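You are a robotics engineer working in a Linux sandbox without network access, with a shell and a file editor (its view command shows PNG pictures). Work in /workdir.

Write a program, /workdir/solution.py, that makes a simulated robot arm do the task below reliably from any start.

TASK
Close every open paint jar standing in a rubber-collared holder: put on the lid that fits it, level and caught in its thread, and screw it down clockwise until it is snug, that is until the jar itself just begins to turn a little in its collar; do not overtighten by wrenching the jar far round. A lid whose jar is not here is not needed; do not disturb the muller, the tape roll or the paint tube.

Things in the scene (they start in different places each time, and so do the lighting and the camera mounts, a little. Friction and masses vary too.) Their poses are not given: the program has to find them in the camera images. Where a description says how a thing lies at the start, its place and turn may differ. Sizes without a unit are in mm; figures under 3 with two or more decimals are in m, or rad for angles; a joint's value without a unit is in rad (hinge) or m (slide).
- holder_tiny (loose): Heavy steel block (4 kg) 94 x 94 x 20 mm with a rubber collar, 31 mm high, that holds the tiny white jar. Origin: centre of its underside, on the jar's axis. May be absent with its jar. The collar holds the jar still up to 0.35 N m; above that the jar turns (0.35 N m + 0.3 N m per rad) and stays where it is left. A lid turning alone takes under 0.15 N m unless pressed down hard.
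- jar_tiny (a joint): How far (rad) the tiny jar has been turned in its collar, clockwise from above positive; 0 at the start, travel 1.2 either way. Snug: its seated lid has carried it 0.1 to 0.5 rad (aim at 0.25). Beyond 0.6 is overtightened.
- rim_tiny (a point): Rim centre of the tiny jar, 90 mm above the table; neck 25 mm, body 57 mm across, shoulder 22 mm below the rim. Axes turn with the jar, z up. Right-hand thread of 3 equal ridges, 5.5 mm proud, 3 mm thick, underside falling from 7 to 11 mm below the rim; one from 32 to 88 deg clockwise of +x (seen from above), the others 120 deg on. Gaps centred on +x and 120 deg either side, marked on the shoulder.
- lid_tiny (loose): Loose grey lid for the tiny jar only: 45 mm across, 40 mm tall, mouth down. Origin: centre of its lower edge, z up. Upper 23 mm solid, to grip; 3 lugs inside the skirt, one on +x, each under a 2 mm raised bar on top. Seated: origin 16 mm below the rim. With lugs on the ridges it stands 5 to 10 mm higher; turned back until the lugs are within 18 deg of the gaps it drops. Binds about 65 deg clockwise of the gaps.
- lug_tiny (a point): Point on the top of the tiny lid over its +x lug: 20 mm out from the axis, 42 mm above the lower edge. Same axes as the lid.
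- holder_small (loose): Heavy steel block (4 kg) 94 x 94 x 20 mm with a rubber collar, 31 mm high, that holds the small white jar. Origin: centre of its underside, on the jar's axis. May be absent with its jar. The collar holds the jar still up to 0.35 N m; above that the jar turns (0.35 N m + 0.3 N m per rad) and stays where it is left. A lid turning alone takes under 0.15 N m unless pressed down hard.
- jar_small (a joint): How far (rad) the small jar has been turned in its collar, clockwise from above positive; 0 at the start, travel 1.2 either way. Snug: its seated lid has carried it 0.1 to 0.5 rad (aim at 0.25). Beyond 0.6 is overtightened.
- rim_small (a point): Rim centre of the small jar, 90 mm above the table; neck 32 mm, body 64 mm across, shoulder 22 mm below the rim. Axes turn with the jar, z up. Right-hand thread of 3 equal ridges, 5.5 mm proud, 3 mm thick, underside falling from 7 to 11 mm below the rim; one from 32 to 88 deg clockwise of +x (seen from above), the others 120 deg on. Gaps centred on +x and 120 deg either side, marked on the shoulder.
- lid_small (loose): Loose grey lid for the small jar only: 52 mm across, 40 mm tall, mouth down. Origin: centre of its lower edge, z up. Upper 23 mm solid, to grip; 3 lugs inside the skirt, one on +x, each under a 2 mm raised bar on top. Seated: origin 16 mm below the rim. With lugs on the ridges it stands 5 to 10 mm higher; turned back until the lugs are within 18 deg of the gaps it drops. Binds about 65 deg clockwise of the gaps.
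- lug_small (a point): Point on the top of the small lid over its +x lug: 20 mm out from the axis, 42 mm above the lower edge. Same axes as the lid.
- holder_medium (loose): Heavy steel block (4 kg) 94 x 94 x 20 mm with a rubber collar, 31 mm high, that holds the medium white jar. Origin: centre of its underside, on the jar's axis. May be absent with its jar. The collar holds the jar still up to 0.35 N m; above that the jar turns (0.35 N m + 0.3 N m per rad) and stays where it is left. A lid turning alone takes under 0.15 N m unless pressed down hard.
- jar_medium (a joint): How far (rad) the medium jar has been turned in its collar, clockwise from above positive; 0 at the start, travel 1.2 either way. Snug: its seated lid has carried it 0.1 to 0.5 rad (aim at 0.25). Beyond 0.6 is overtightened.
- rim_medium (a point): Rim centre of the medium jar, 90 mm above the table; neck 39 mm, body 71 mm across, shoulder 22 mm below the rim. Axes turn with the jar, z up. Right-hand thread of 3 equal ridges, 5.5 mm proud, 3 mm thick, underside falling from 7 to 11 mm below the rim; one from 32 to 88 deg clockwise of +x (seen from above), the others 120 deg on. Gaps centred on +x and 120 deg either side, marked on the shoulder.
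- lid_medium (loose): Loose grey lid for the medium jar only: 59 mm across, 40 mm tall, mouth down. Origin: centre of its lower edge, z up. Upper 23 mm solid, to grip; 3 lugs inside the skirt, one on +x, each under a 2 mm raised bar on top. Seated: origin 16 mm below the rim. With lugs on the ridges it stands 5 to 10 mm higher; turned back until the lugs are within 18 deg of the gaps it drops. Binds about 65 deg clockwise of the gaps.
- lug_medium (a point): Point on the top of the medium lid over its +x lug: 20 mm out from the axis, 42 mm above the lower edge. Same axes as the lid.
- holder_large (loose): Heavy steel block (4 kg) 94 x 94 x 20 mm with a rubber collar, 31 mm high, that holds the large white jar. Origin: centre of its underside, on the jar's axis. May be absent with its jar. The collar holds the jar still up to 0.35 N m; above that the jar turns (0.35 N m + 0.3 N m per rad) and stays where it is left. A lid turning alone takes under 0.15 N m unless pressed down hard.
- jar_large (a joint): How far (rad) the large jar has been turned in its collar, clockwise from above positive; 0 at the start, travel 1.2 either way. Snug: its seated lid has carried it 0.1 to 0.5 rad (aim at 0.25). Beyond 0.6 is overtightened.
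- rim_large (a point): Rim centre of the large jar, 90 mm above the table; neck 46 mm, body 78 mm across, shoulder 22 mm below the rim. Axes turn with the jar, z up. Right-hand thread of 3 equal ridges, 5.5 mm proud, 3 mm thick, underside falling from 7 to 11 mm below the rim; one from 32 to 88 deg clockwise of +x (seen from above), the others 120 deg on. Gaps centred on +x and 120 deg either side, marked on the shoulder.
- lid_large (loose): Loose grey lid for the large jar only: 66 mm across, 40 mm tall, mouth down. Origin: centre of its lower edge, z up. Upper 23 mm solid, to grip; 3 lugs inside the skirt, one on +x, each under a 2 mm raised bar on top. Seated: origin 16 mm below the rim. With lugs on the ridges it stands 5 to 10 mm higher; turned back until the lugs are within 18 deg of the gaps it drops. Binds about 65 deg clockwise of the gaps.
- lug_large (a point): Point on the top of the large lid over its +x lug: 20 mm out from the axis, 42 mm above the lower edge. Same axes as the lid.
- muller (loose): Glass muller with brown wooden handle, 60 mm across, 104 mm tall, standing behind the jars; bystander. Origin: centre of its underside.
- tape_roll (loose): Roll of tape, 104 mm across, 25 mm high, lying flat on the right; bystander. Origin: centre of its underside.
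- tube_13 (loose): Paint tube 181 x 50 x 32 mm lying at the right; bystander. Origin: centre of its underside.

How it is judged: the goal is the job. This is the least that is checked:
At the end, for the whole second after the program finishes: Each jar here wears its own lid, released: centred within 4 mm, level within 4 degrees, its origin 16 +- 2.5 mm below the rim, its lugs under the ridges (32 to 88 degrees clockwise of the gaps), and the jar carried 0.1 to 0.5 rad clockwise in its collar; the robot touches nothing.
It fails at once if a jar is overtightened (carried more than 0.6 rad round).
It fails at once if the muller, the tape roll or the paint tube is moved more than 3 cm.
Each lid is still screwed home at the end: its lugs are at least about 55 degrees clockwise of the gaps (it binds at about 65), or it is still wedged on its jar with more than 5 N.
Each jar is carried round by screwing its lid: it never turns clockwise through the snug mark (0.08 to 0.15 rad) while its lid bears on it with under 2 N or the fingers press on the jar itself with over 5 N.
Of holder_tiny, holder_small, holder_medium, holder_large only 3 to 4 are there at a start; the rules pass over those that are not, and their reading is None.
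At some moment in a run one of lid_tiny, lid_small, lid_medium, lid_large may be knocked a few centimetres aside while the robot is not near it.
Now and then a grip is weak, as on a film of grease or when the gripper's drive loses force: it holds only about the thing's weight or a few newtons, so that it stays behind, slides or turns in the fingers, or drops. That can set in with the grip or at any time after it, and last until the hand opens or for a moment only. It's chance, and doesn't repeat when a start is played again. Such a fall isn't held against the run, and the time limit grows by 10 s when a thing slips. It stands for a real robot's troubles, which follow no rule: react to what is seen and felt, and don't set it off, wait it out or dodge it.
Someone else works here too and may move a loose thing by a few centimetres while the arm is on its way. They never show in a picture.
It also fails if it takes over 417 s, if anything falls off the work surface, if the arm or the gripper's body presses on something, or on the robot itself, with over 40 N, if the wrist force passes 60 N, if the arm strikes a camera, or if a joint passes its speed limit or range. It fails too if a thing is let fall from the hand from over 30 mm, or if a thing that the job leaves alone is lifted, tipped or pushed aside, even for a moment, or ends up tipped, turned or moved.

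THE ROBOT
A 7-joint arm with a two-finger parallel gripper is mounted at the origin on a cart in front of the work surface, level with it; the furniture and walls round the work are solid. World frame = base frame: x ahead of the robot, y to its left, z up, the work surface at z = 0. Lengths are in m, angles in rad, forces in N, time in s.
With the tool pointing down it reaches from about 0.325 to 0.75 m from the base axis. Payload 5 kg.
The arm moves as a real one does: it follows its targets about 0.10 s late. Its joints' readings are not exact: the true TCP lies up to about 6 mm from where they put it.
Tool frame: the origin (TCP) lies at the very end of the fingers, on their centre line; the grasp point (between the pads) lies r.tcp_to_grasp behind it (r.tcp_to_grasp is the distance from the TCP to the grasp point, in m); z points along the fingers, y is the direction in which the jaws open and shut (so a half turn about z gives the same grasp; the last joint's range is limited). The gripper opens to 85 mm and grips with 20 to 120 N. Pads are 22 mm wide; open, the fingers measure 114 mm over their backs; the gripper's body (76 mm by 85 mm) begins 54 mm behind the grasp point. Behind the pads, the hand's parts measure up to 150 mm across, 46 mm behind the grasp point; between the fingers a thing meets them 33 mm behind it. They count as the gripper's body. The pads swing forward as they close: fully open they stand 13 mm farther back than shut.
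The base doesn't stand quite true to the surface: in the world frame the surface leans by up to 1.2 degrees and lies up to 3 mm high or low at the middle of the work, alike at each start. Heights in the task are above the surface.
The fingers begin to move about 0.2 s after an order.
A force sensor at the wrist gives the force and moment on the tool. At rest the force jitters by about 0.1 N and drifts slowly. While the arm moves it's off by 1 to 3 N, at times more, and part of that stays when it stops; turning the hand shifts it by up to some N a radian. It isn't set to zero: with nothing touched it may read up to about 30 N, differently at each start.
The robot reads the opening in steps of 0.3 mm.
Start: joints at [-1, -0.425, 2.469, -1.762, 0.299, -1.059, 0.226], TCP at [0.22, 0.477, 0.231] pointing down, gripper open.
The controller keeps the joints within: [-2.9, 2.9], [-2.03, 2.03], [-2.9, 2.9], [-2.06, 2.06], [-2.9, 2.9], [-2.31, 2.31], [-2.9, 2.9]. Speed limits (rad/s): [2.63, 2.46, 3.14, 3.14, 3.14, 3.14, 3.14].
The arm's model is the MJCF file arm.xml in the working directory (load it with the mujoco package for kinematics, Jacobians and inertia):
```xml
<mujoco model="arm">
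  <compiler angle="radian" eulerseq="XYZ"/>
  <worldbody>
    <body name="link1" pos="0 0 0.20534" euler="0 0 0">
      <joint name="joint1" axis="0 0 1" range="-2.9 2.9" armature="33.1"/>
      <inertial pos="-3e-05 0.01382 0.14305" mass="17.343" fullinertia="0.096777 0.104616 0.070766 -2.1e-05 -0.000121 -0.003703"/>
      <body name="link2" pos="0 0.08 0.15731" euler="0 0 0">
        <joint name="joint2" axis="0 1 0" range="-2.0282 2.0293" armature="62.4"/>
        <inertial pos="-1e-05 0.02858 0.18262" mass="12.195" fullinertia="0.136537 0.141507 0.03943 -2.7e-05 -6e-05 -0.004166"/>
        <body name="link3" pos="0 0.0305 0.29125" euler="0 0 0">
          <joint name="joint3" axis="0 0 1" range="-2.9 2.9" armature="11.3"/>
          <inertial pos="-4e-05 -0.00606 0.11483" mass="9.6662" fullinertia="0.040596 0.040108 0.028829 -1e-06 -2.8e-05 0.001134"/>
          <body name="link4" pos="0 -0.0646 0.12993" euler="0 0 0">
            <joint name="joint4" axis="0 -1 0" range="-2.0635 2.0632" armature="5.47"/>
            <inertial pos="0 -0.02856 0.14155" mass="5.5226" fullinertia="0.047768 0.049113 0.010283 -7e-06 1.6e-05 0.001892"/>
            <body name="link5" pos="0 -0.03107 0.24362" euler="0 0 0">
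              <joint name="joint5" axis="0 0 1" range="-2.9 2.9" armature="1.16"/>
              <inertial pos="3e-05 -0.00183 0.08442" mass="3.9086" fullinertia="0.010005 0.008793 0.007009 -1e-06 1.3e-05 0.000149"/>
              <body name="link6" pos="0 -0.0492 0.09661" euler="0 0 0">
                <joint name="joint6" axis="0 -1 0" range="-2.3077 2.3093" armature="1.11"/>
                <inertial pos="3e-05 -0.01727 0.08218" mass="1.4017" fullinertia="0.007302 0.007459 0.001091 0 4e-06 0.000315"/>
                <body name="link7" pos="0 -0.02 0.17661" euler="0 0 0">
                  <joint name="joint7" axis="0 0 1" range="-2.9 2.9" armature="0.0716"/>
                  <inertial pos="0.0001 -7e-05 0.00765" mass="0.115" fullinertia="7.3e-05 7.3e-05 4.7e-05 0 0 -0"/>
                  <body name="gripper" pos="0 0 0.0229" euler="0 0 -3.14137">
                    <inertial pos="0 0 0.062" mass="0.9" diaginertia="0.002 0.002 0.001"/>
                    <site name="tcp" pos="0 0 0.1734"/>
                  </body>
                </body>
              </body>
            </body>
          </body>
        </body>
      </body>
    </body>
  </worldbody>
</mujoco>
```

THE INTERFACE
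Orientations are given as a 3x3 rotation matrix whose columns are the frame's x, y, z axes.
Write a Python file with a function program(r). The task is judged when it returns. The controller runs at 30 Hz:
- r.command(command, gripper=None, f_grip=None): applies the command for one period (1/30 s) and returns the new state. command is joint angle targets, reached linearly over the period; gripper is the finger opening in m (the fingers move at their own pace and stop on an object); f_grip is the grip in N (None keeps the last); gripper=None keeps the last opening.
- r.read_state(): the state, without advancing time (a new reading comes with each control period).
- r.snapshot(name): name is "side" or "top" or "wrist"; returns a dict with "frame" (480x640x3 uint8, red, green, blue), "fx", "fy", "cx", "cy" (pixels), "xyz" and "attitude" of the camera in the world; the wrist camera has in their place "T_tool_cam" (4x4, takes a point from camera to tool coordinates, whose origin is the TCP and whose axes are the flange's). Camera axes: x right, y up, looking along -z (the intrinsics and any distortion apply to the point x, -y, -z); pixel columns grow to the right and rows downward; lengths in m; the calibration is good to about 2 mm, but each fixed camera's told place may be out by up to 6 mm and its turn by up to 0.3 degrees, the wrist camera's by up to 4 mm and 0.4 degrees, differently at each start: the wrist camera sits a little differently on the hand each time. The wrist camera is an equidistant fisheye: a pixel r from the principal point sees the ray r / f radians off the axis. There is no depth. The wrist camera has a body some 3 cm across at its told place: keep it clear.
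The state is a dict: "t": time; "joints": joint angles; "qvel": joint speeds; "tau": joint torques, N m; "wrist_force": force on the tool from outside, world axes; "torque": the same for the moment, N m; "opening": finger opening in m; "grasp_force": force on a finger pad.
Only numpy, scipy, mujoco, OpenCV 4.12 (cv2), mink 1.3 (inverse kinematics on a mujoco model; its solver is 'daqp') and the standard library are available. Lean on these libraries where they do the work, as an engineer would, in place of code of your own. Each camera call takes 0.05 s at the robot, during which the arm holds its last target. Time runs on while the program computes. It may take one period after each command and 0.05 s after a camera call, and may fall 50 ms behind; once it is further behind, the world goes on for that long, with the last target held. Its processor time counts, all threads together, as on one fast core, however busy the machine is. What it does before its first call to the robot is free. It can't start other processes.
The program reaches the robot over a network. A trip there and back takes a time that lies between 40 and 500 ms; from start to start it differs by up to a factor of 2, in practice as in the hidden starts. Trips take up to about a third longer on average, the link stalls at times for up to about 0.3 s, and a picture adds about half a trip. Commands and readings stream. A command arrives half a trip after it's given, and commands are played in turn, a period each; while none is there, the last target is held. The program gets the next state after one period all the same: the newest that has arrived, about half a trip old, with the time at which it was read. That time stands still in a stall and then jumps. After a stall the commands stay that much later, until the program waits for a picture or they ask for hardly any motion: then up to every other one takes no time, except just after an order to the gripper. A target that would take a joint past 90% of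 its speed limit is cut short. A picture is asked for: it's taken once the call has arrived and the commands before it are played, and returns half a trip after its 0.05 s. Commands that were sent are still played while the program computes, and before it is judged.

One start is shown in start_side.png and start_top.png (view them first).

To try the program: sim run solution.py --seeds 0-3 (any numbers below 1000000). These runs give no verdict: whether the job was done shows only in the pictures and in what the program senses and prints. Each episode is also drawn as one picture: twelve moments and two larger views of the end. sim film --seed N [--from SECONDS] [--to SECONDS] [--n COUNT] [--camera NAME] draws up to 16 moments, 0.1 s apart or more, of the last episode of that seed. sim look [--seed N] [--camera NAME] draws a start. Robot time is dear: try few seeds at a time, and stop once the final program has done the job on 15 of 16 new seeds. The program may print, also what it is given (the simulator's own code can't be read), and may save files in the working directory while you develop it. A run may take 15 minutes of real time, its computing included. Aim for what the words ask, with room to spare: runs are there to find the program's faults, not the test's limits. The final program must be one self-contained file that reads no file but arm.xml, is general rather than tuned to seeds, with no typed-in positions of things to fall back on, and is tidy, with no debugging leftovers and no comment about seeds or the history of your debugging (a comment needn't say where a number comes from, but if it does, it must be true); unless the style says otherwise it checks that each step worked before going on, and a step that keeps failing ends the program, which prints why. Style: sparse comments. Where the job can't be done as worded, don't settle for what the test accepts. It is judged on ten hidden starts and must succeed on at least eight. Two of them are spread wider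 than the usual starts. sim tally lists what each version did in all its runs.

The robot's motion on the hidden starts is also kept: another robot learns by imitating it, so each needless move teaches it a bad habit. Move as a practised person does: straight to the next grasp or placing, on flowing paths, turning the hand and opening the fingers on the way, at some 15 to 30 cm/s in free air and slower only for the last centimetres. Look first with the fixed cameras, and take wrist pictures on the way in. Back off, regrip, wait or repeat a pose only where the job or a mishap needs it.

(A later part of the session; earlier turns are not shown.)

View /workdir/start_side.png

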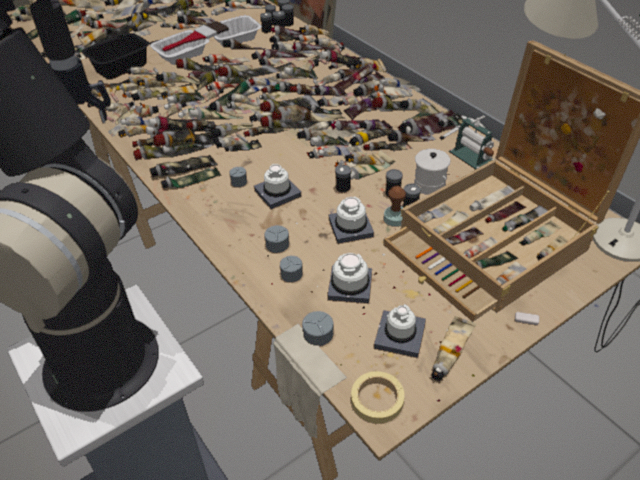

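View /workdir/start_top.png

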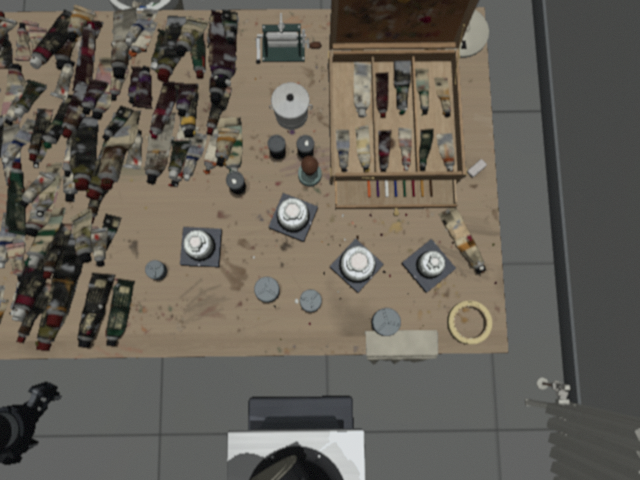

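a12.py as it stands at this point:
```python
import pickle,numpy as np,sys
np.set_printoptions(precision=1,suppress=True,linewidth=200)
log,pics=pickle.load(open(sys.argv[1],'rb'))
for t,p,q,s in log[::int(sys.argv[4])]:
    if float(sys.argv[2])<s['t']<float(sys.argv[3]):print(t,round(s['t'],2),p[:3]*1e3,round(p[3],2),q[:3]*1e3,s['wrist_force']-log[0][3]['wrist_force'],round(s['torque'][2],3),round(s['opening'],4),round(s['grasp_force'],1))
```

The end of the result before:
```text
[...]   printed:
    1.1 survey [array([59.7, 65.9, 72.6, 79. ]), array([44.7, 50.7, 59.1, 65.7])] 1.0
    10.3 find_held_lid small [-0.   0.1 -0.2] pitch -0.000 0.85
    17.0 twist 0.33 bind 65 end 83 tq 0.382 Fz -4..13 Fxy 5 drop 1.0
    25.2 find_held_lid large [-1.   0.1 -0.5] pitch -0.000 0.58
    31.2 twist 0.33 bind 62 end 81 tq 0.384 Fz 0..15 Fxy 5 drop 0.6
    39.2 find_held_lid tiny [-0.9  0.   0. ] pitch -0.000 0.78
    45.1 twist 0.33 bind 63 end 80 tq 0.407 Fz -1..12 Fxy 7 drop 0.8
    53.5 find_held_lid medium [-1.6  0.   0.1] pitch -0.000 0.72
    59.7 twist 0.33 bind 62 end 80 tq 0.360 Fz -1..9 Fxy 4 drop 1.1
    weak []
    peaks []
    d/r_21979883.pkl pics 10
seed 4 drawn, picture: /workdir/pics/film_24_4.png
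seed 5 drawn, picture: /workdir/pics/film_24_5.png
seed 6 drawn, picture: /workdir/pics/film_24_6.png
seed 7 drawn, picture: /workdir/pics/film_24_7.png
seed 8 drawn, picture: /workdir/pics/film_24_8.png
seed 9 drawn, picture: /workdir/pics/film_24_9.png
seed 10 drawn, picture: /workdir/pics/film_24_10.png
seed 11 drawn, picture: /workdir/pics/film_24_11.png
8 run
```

```bash
cd /workdir; cat > plot.py <<'E'
import pickle,numpy as np,sys,cv2
rows=[]
for f in sys.argv[1:]:
    log,pics=pickle.load(open(f,'rb'));W=1900;H=260;im=np.full((H,W,3),255,'u1')
    idx=[i for i,l in enumerate(log) if l[0] in('twist','let_go')];x=np.linspace(0,W,len(idx))
    def pl(v,lo,hi,c): cv2.polylines(im,[np.int32(np.c_[x,H-(np.array(v)-lo)/(hi-lo)*H])],False,c,1,cv2.LINE_AA)
    for k in (0,.2,.35,.5): pl([k]*len(x),-.15,.75,(210,210,210))
    pl([log[i][3]['torque'][2]-log[0][3]['torque'][2] for i in idx],-.15,.75,(0,0,255));pl([log[i][3]['grasp_force'] for i in idx],-15,75,(0,150,0))
    pl([log[i][3]['wrist_force'][2]-log[0][3]['wrist_force'][2] for i in idx],-35,55,(255,0,0));pl([log[i][2][3] for i in idx],-3,3,(0,0,0))
    cv2.putText(im,f,(5,15),0,.5,(0,0,0));im[-1]=0;rows.append(im)
cv2.imwrite('m.png',np.vstack(rows))
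E
python plot.py d/r_21961076.pkl d/r_21980224.pkl d/r_21958197.pkl d/r_21979883.pkl d/r_21946545.pkl d/r_21920383.pkl; python a12.py d/r_21973541.pkl 28.6 30 1
```

View /workdir/m.png

```text
pick 28.62 [434.7 131.6   5.1] -1.02 [435.7 131.5  42. ] [-0.5  0.4  0.8] 0.07 0.0841 0.0
pick 28.65 [434.7 131.6   4.9] -1.02 [435.7 131.4  37.7] [-0.7  0.4  0.8] 0.063 0.0841 0.0
pick 28.68 [434.7 131.6   4.9] -1.02 [435.4 131.4  33.1] [-0.6 -0.   1. ] 0.068 0.0841 0.0
pick 28.7 [434.7 131.6   5.1] -1.02 [435.3 131.3  30.8] [-0.3 -0.1  1.2] 0.063 0.0841 0.0
pick 28.72 [434.7 131.6   5.3] -1.02 [435.1 131.3  28.5] [-0.4  0.5  0.4] 0.071 0.0841 0.0
pick 28.75 [434.7 131.6   5.5] -1.02 [434.6 131.1  24. ] [-0.5  0.7  0.7] 0.065 0.0841 0.0
pick 28.78 [434.7 131.6   5.7] -1.02 [434.1 131.   19.7] [-0.4  0.5  1.4] 0.062 0.0841 0.0
pick 28.87 [434.7 131.6   5.9] -1.02 [432.8 130.6  10.8] [-1.  -0.1 -0. ] 0.053 0.0841 0.0
pick 28.9 [434.7 131.6   6.1] -1.02 [432.6 130.5   8.2] [-1.8 -0.6  0.1] 0.062 0.0841 0.0
pick 28.93 [434.7 131.6   6.3] -1.02 [432.5 130.5   6.6] [-1.6 -0.5 -0.3] 0.064 0.0841 0.0
pick 28.96 [434.7 131.6   6.5] -1.02 [432.5 130.5   5.1] [-0.8  0.3 -0.2] 0.063 0.0841 0.0
pick 28.99 [434.7 131.6   6.7] -1.02 [432.7 130.6   4.2] [-0.6  0.2  0.1] 0.063 0.0841 0.0
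pick 29.02 [434.7 131.6   6.9] -1.02 [433.  130.7   3.8] [-1.   0.3  0.3] 0.064 0.0841 0.0
pick 29.05 [434.7 131.6   7.1] -1.02 [433.4 130.9   3.8] [-0.6  0.4  0.5] 0.058 0.0841 0.0
pick 29.08 [434.7 131.6   7.3] -1.02 [433.8 131.1   4.1] [-0.4  0.4  0.5] 0.058 0.0841 0.0
pick 29.12 [434.7 131.6   7.5] -1.02 [434.2 131.3   4.6] [-0.5 -0.   0.6] 0.06 0.0841 0.0
pick 29.15 [434.7 131.6   7.7] -1.02 [434.7 131.5   5.2] [-0.4  0.   0.7] 0.057 0.0841 0.0
pick 29.18 [434.7 131.6   7.9] -1.02 [435.3 131.8   5.9] [-0.4  0.5  1. ] 0.065 0.0841 0.0
pick 29.22 [434.7 131.6   7.9] -1.02 [435.8 132.    6.6] [-0.8  0.2  0.9] 0.067 0.0841 0.0
pick 29.25 [434.7 131.6   7.9] -1.02 [436.3 132.2   7.3] [-0.7  0.2  0.9] 0.067 0.0804 0.0
pick 29.26 [434.7 131.6   7.9] -1.02 [436.4 132.3   7.4] [-0.9  0.4  1.4] 0.064 0.0794 0.0
pick 29.29 [434.7 131.6   7.9] -1.02 [436.6 132.4   7.9] [-0.9  0.2  1.1] 0.065 0.0751 0.1
pick 29.32 [434.7 131.6   7.9] -1.02 [436.2 132.1   8.1] [-15.8  -8.2  32.8] -0.012 0.0705 17.1
pick 29.36 [434.7 131.6   7.9] -1.02 [434.7 131.2   8.2] [-17.  -10.5  48. ] 0.04 0.0672 25.7
seat 29.38 [434.7 131.6   8. ] -1.02 [434.4 131.1   8.3] [-5.9 -3.2 38.6] 0.025 0.0665 22.8
seat 29.41 [434.7 131.6   8.1] -1.02 [434.4 131.    8.4] [-11.6  -2.5  32.1] -0.034 0.0665 23.0
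seat 29.44 [434.7 131.6   8.5] -1.02 [434.5 131.    8.6] [-14.7  -2.9  27.3] -0.067 0.0665 24.3
seat 29.48 [434.7 131.6   9.2] -1.02 [434.5 131.    8.6] [-14.2  -2.8  24.4] -0.063 0.0662 25.1
seat 29.53 [434.7 131.6  10.3] -1.02 [434.4 131.    8.7] [-11.3  -3.9  18.9] -0.006 0.0662 26.3
seat 29.57 [434.7 131.6  11.9] -1.02 [434.5 131.    8.8] [-8.3 -4.  14.5] 0.029 0.0659 27.2
seat 29.6 [434.7 131.6  14. ] -1.02 [434.6 131.1   8.9] [-7.3 -3.8 13.5] 0.028 0.0659 27.0
seat 29.65 [434.7 131.6  16.6] -1.02 [434.7 131.1   9. ] [-6.3 -3.4 11.9] 0.034 0.0659 27.0
seat 29.68 [434.7 131.6  19.7] -1.02 [434.8 131.2   9.1] [-5.6 -3.3 10.6] 0.04 0.0659 27.3
seat 29.73 [434.7 131.6  23.3] -1.02 [434.8 131.2   9. ] [-5.8 -3.4 10.5] 0.044 0.0659 27.4
seat 29.76 [434.7 131.6  27.5] -1.02 [434.8 131.2   9. ] [-6.3 -3.5 11.4] 0.035 0.0659 27.6
seat 29.79 [434.7 131.6  32.1] -1.02 [434.8 131.2   9. ] [-6.2 -3.3 11.2] 0.034 0.0659 27.6
seat 29.82 [434.7 131.6  37.1] -1.02 [434.8 131.2   9.1] [-6.  -3.2 11.6] 0.031 0.0659 26.9
seat 29.85 [434.7 131.6  42.5] -1.02 [434.8 131.3   9.2] [-4.2 -2.6  8.5] 0.05 0.0659 26.1
seat 29.88 [434.7 131.6  48.3] -1.02 [434.7 131.3   9.4] [-0.9 -0.7  1.5] 0.069 0.0655 26.0
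seat 29.92 [434.7 131.6  54.3] -1.02 [434.6 131.3   9.9] [-0.7  0.4  0.4] 0.065 0.0655 25.9
seat 29.95 [434.7 131.6  60.6] -1.02 [434.3 131.3  10.8] [-0.4  0.9 -0.2] 0.061 0.0655 26.1
seat 29.98 [434.7 131.6  67. ] -1.02 [433.7 131.1  12. ] [-0.5  1.1 -0.1] 0.066 0.0655 26.1
```

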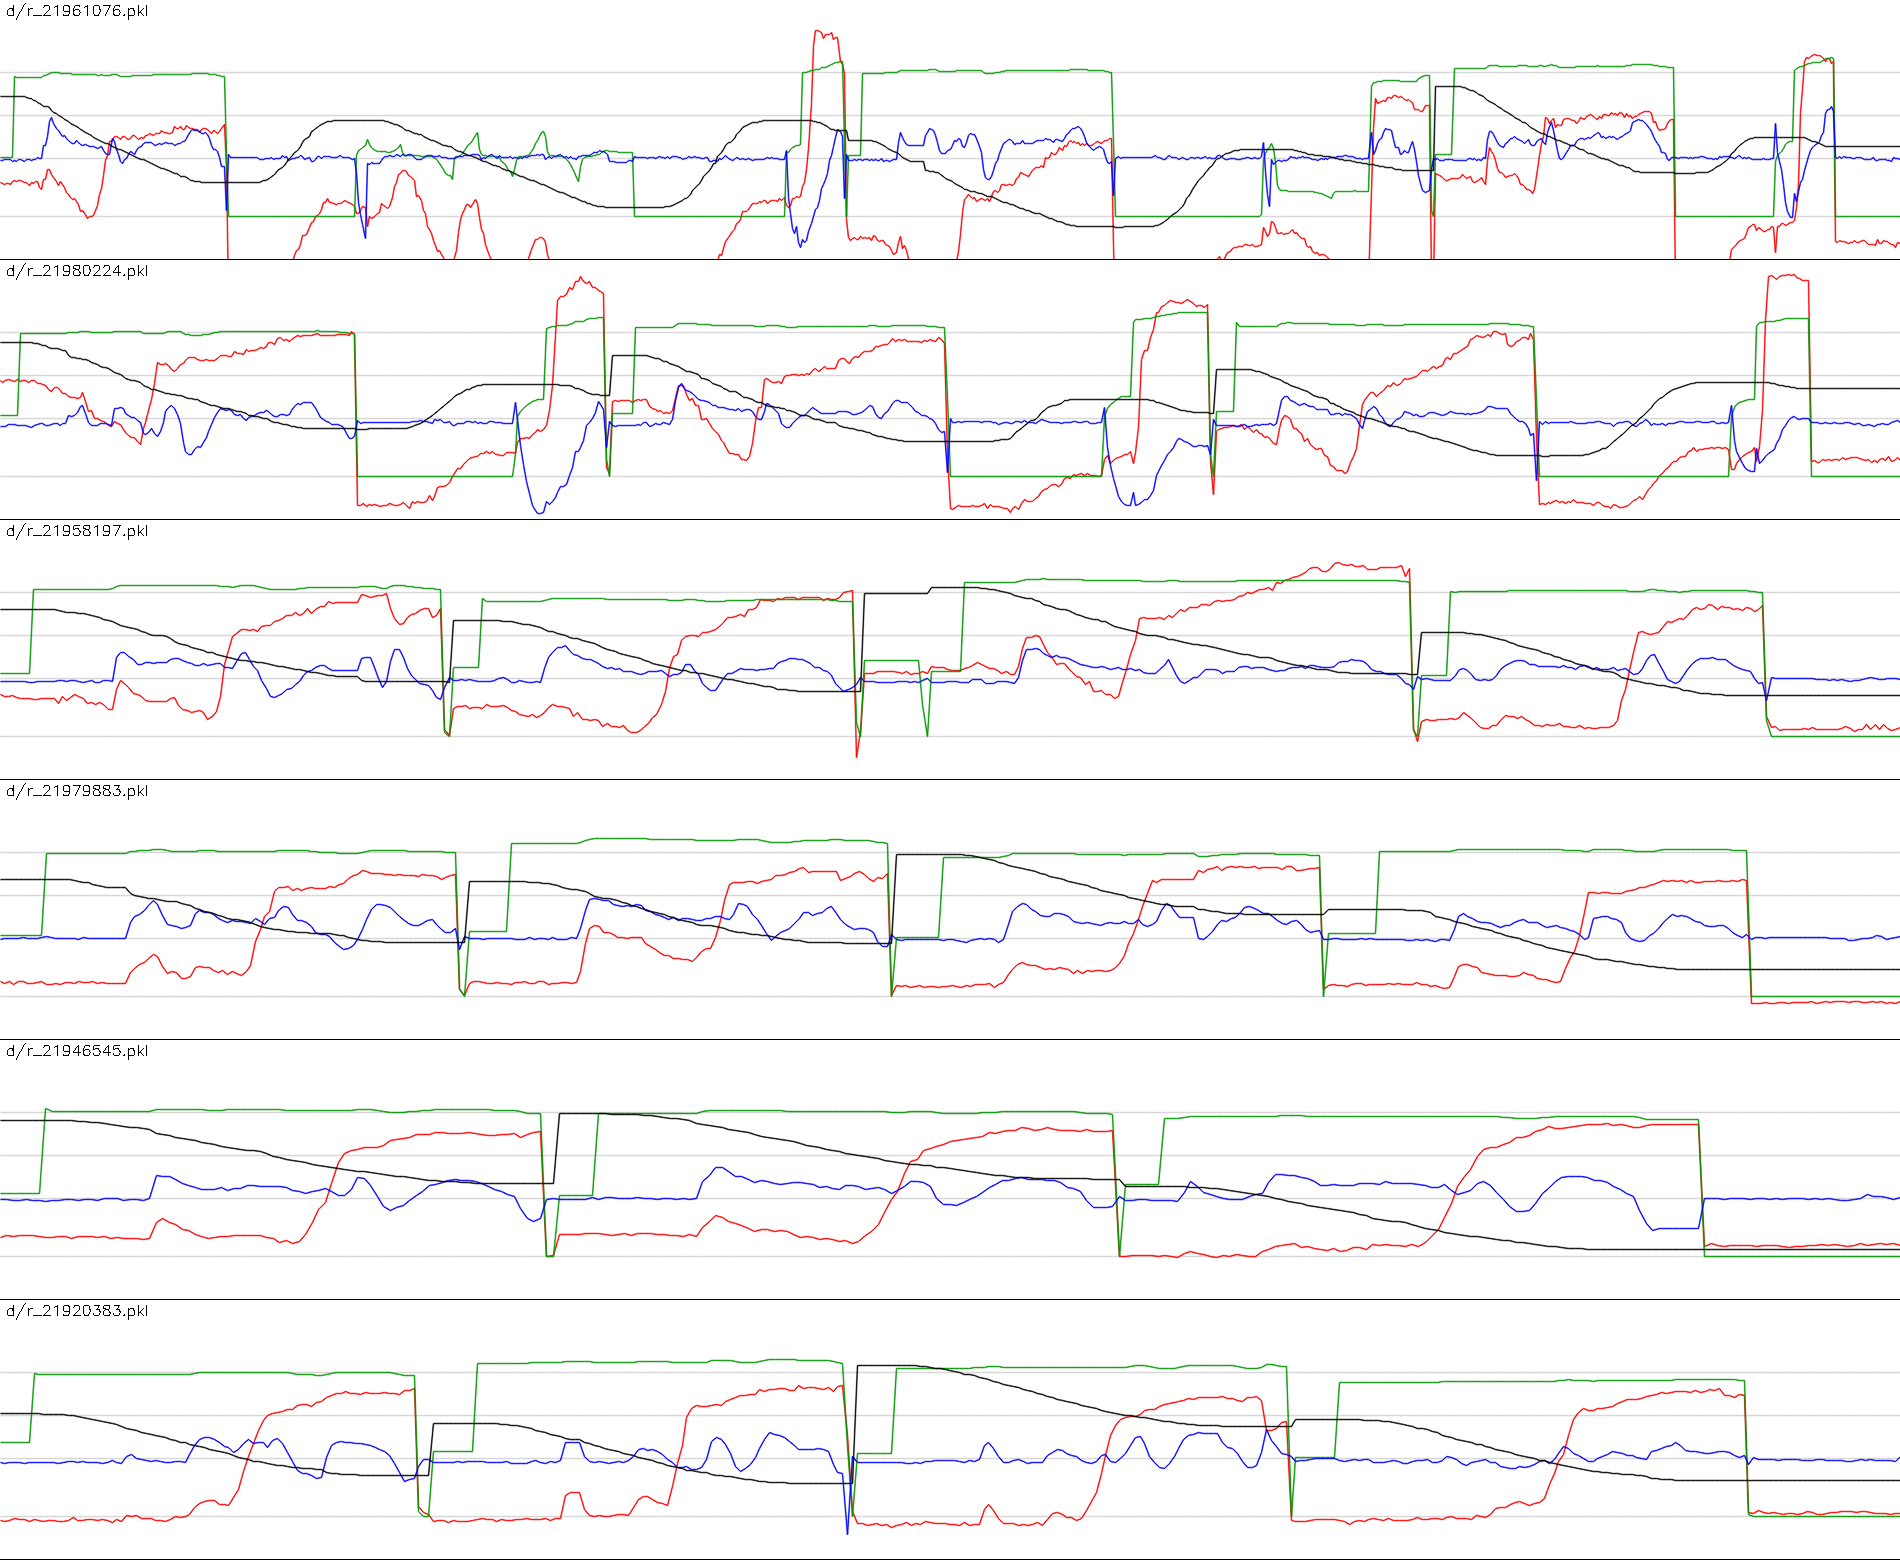

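```bash
cd /workdir; cat > plot2.py <<'E'
import pickle,numpy as np,sys,cv2
A=[]
for f in sys.argv[1:]:
    log,pics=pickle.load(open(f,'rb'));W=640;H=480;im=np.full((H,W,3),255,'u1')
    for k in np.arange(-1,1,.1): cv2.line(im,(0,int(H/2-k*340)),(W,int(H/2-k*340)),(225,225,225))
    for k in range(-3,4): cv2.line(im,(int(W/2+k*W/6),0),(int(W/2+k*W/6),H),(225,225,225))
    for i,l in enumerate(log):
        s=l[3];c=(0,0,0) if l[0] in('twist','let_go') and s['grasp_force']>1 else tuple(int(v) for v in cv2.applyColorMap(np.uint8([[255*i/len(log)]]),cv2.COLORMAP_JET)[0,0])
        cv2.circle(im,(int(W/2+s['joints'][6]*W/6),int(H/2-(s['torque'][2]-log[0][3]['torque'][2])*340)),1,c,-1)
    cv2.putText(im,f,(5,15),0,.5,(0,0,0));A.append(im)
while len(A)%3:A.append(A[0]*0)
cv2.imwrite('m.png',np.vstack([np.hstack(A[i:i+3]) for i in range(0,len(A),3)]))
E
python plot2.py d/r_21961076.pkl d/r_21980224.pkl d/r_21958197.pkl d/r_21979883.pkl d/r_21946545.pkl d/r_21920383.pkl d/r_21951244.pkl d/r_21974420.pkl d/r_21973541.pkl
```

View /workdir/m.png

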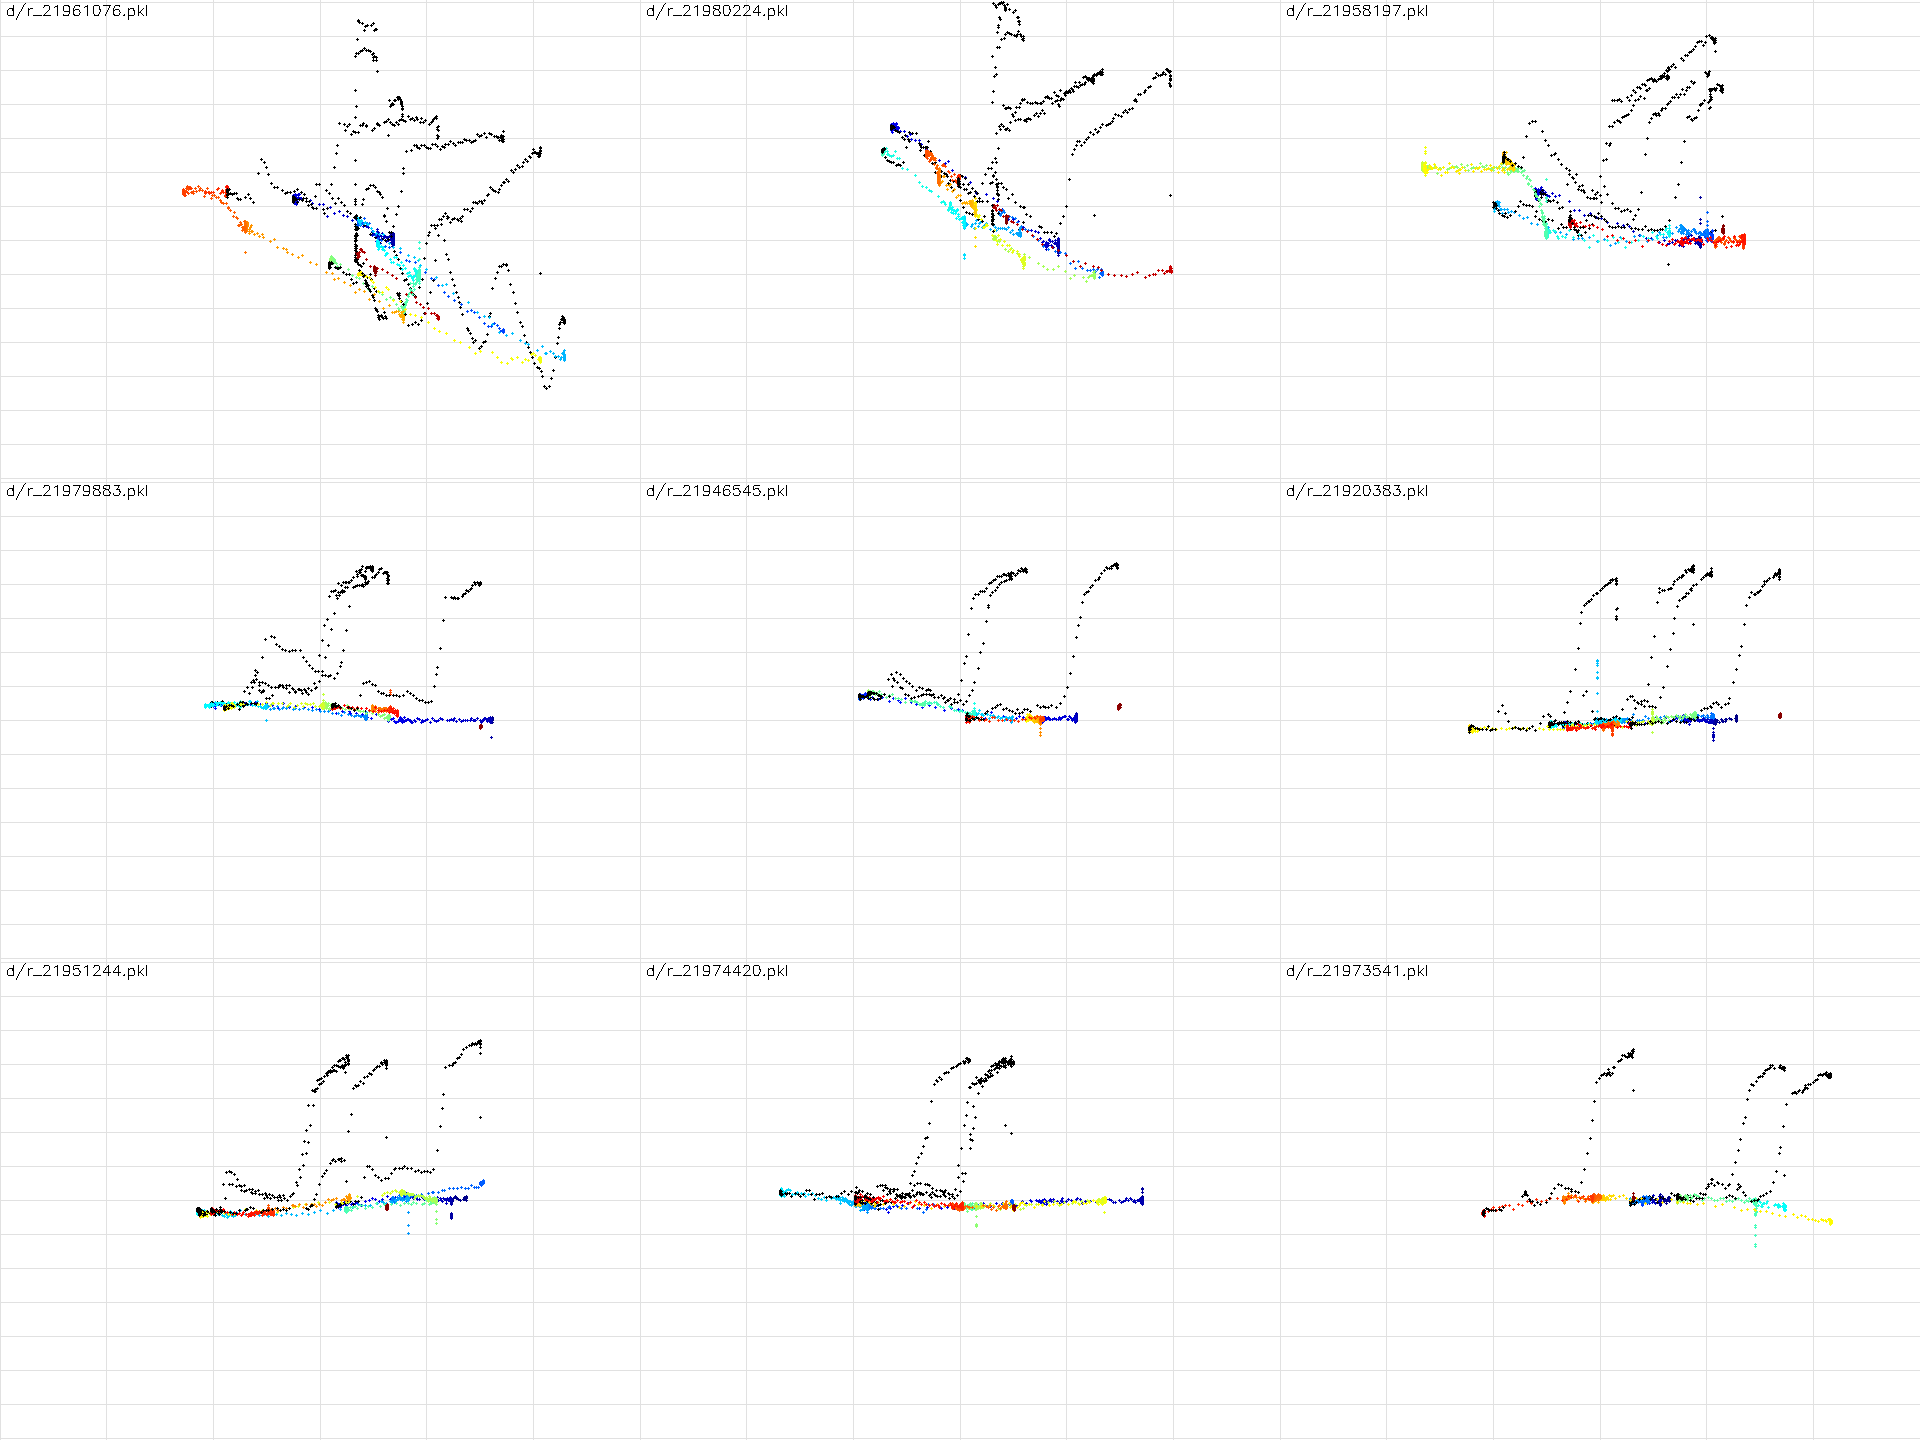

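```bash
cd /workdir; sed -e "s/(s\['torque'\]\[2\]-log\[0\]\[3\]\['torque'\]\[2\])/(s['tau'][6]*.6)/" plot2.py > plot3.py; python plot3.py d/r_21961076.pkl d/r_21980224.pkl d/r_21958197.pkl d/r_21979883.pkl d/r_21946545.pkl d/r_21920383.pkl; cp m.png m2.png; sed -e "s/s\['joints'\]\[6\]/-l[2][3]/" plot2.py > plot4.py; python plot4.py d/r_21961076.pkl d/r_21980224.pkl d/r_21958197.pkl; python -c "
import cv2,numpy as np;cv2.imwrite('m.png',np.vstack([cv2.imread('m2.png'),cv2.imread('m.png')]))"
```

View /workdir/m.png

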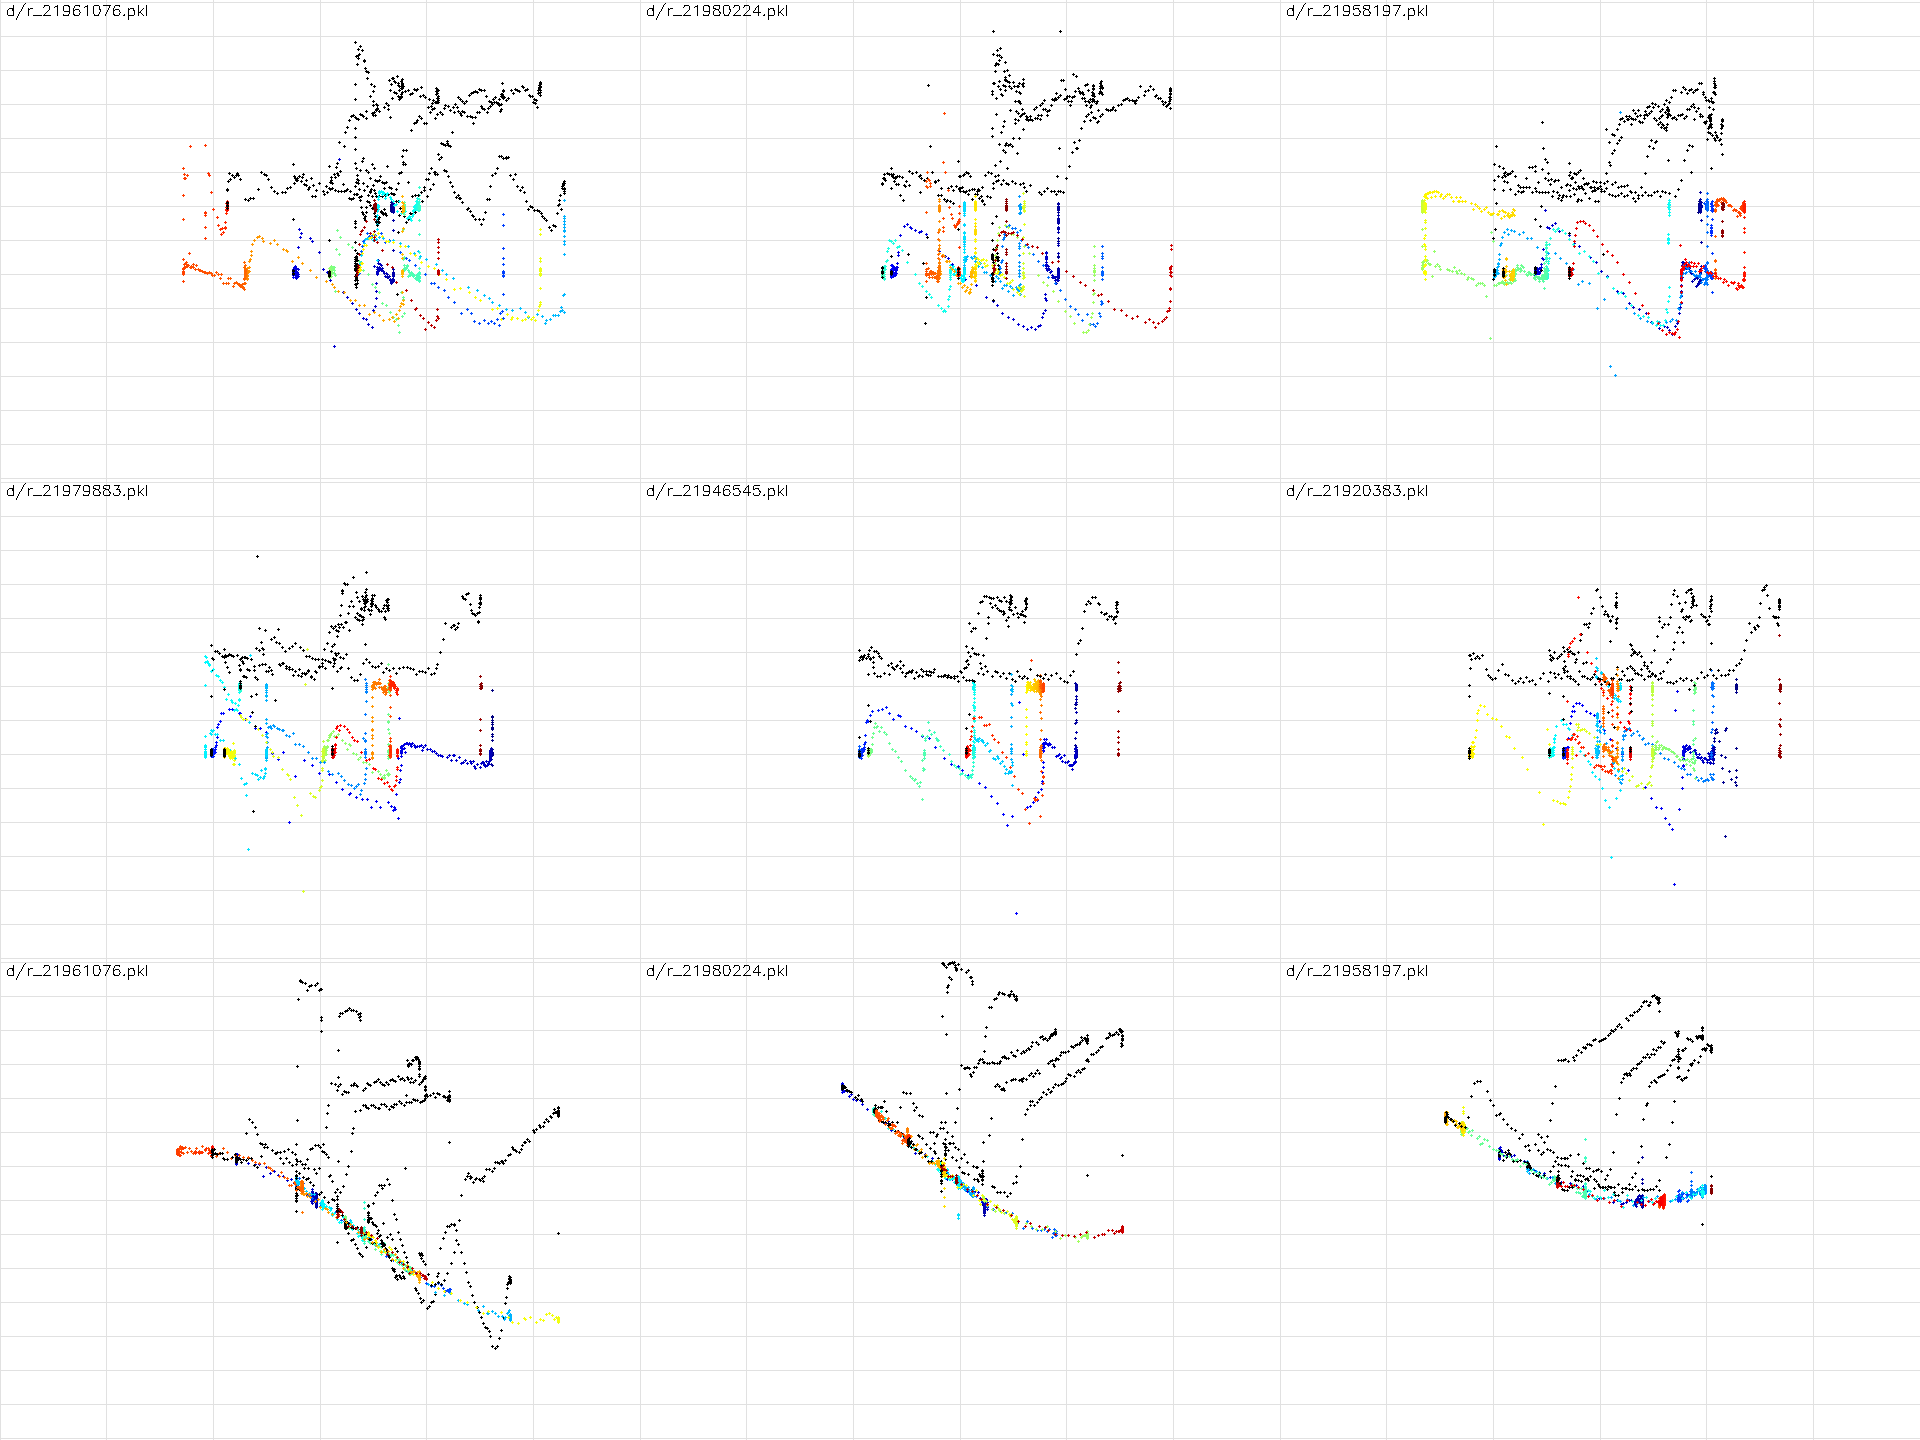

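```bash
cd /workdir; cat > a13.py <<'E'
import pickle,numpy as np,sys,glob
np.set_printoptions(precision=3,suppress=True,linewidth=200)
for f in sorted(glob.glob('d/r_*')):
    log,pics=pickle.load(open(f,'rb'))
    if len(log)<900: continue
    log=[l for i,l in enumerate(log) if i==0 or l[3]['t']>log[i-1][3]['t']]
    y=np.array([l[2][3] for l in log]);T=np.array([l[3]['torque'][2] for l in log]);tau=np.array([l[3]['tau'][6] for l in log]);v=np.array([l[3]['qvel'][6] for l in log]);t=np.array([l[3]['t'] for l in log])
    F=np.array([l[3]['wrist_force'] for l in log]);g=np.array([l[3]['grasp_force'] for l in log])
    free=np.array([l[0] in('go_to_lid','seat') for l in log]);B=np.c_[y*0+1,np.cos(y),np.sin(y)]
    c=np.linalg.lstsq(B[free],T[free])[0];load=T-B@c;cf=np.linalg.lstsq(B[free],F[free])[0]
    a=np.r_[0,np.diff(v)/np.diff(t)];m=np.array([l[0]=='twist' for l in log])&(v>.1)&(g>1)&(np.r_[1,np.diff(t)]<.06)
    X=np.c_[y*0+1,v,a,load][m];k=np.linalg.lstsq(X,tau[m])[0]
    print(f,c,load[free].std().round(3),'tau fit',k,(tau[m]-X@k).std().round(3),'fixed',np.array([f(tau[m]-load[m]-.17-.03*v[m]-.06*a[m]) for f in (np.mean,np.std)]),'F amp',np.hypot(cf[1],cf[2]))
E
python a13.py
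```

```text
d/r_21915419.pkl [-0.004  0.007 -0.013] 0.016 tau fit [0.152 0.037 0.062 1.017] 0.019 fixed [-0.011  0.019] F amp [0.186 0.5   1.983]
d/r_21920383.pkl [-0.002 -0.001 -0.024] 0.024 tau fit [ 0.197 -0.014  0.056  0.965] 0.025 fixed [-0.008  0.026] F amp [0.782 0.053 3.092]
d/r_21920815.pkl [-0.015 -0.006 -0.026] 0.02 tau fit [ 0.208 -0.032  0.054  0.961] 0.047 fixed [-0.006  0.049] F amp [1.675 1.983 1.767]
d/r_21946545.pkl [-0.015 -0.044  0.034] 0.005 tau fit [0.168 0.016 0.059 1.016] 0.031 fixed [-0.009  0.031] F amp [1.015 0.657 1.475]
d/r_21951244.pkl [-0.011 -0.031 -0.038] 0.007 tau fit [ 0.186 -0.006  0.059  0.992] 0.031 fixed [-0.008  0.031] F amp [1.068 0.96  0.256]
d/r_21958197.pkl [ 0.035 -0.185  0.075] 0.01 tau fit [0.172 0.01  0.06  1.017] 0.033 fixed [-0.008  0.034] F amp [1.049 1.128 0.345]
d/r_21961076.pkl [-0.033  0.094  0.225] 0.009 tau fit [0.157 0.032 0.059 1.012] 0.022 fixed [-0.009  0.022] F amp [0.8   0.967 0.116]
d/r_21973541.pkl [ 0.01   0.059 -0.024] 0.009 tau fit [ 0.194 -0.024  0.061  0.988] 0.05 fixed [-0.01   0.052] F amp [1.027 0.966 1.012]
d/r_21974420.pkl [ 0.012 -0.031 -0.004] 0.006 tau fit [0.171 0.011 0.062 1.017] 0.047 fixed [-0.009  0.047] F amp [1.512 1.658 0.358]
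d/r_21979883.pkl [0.    0.038 0.027] 0.005 tau fit [ 0.185 -0.006  0.059  0.998] 0.031 fixed [-0.009  0.032] F amp [0.713 0.499 0.32 ]
d/r_21980224.pkl [-0.032 -0.107  0.251] 0.011 tau fit [ 0.191 -0.015  0.061  0.986] 0.041 fixed [-0.01   0.042] F amp [0.681 0.515 1.337]
```

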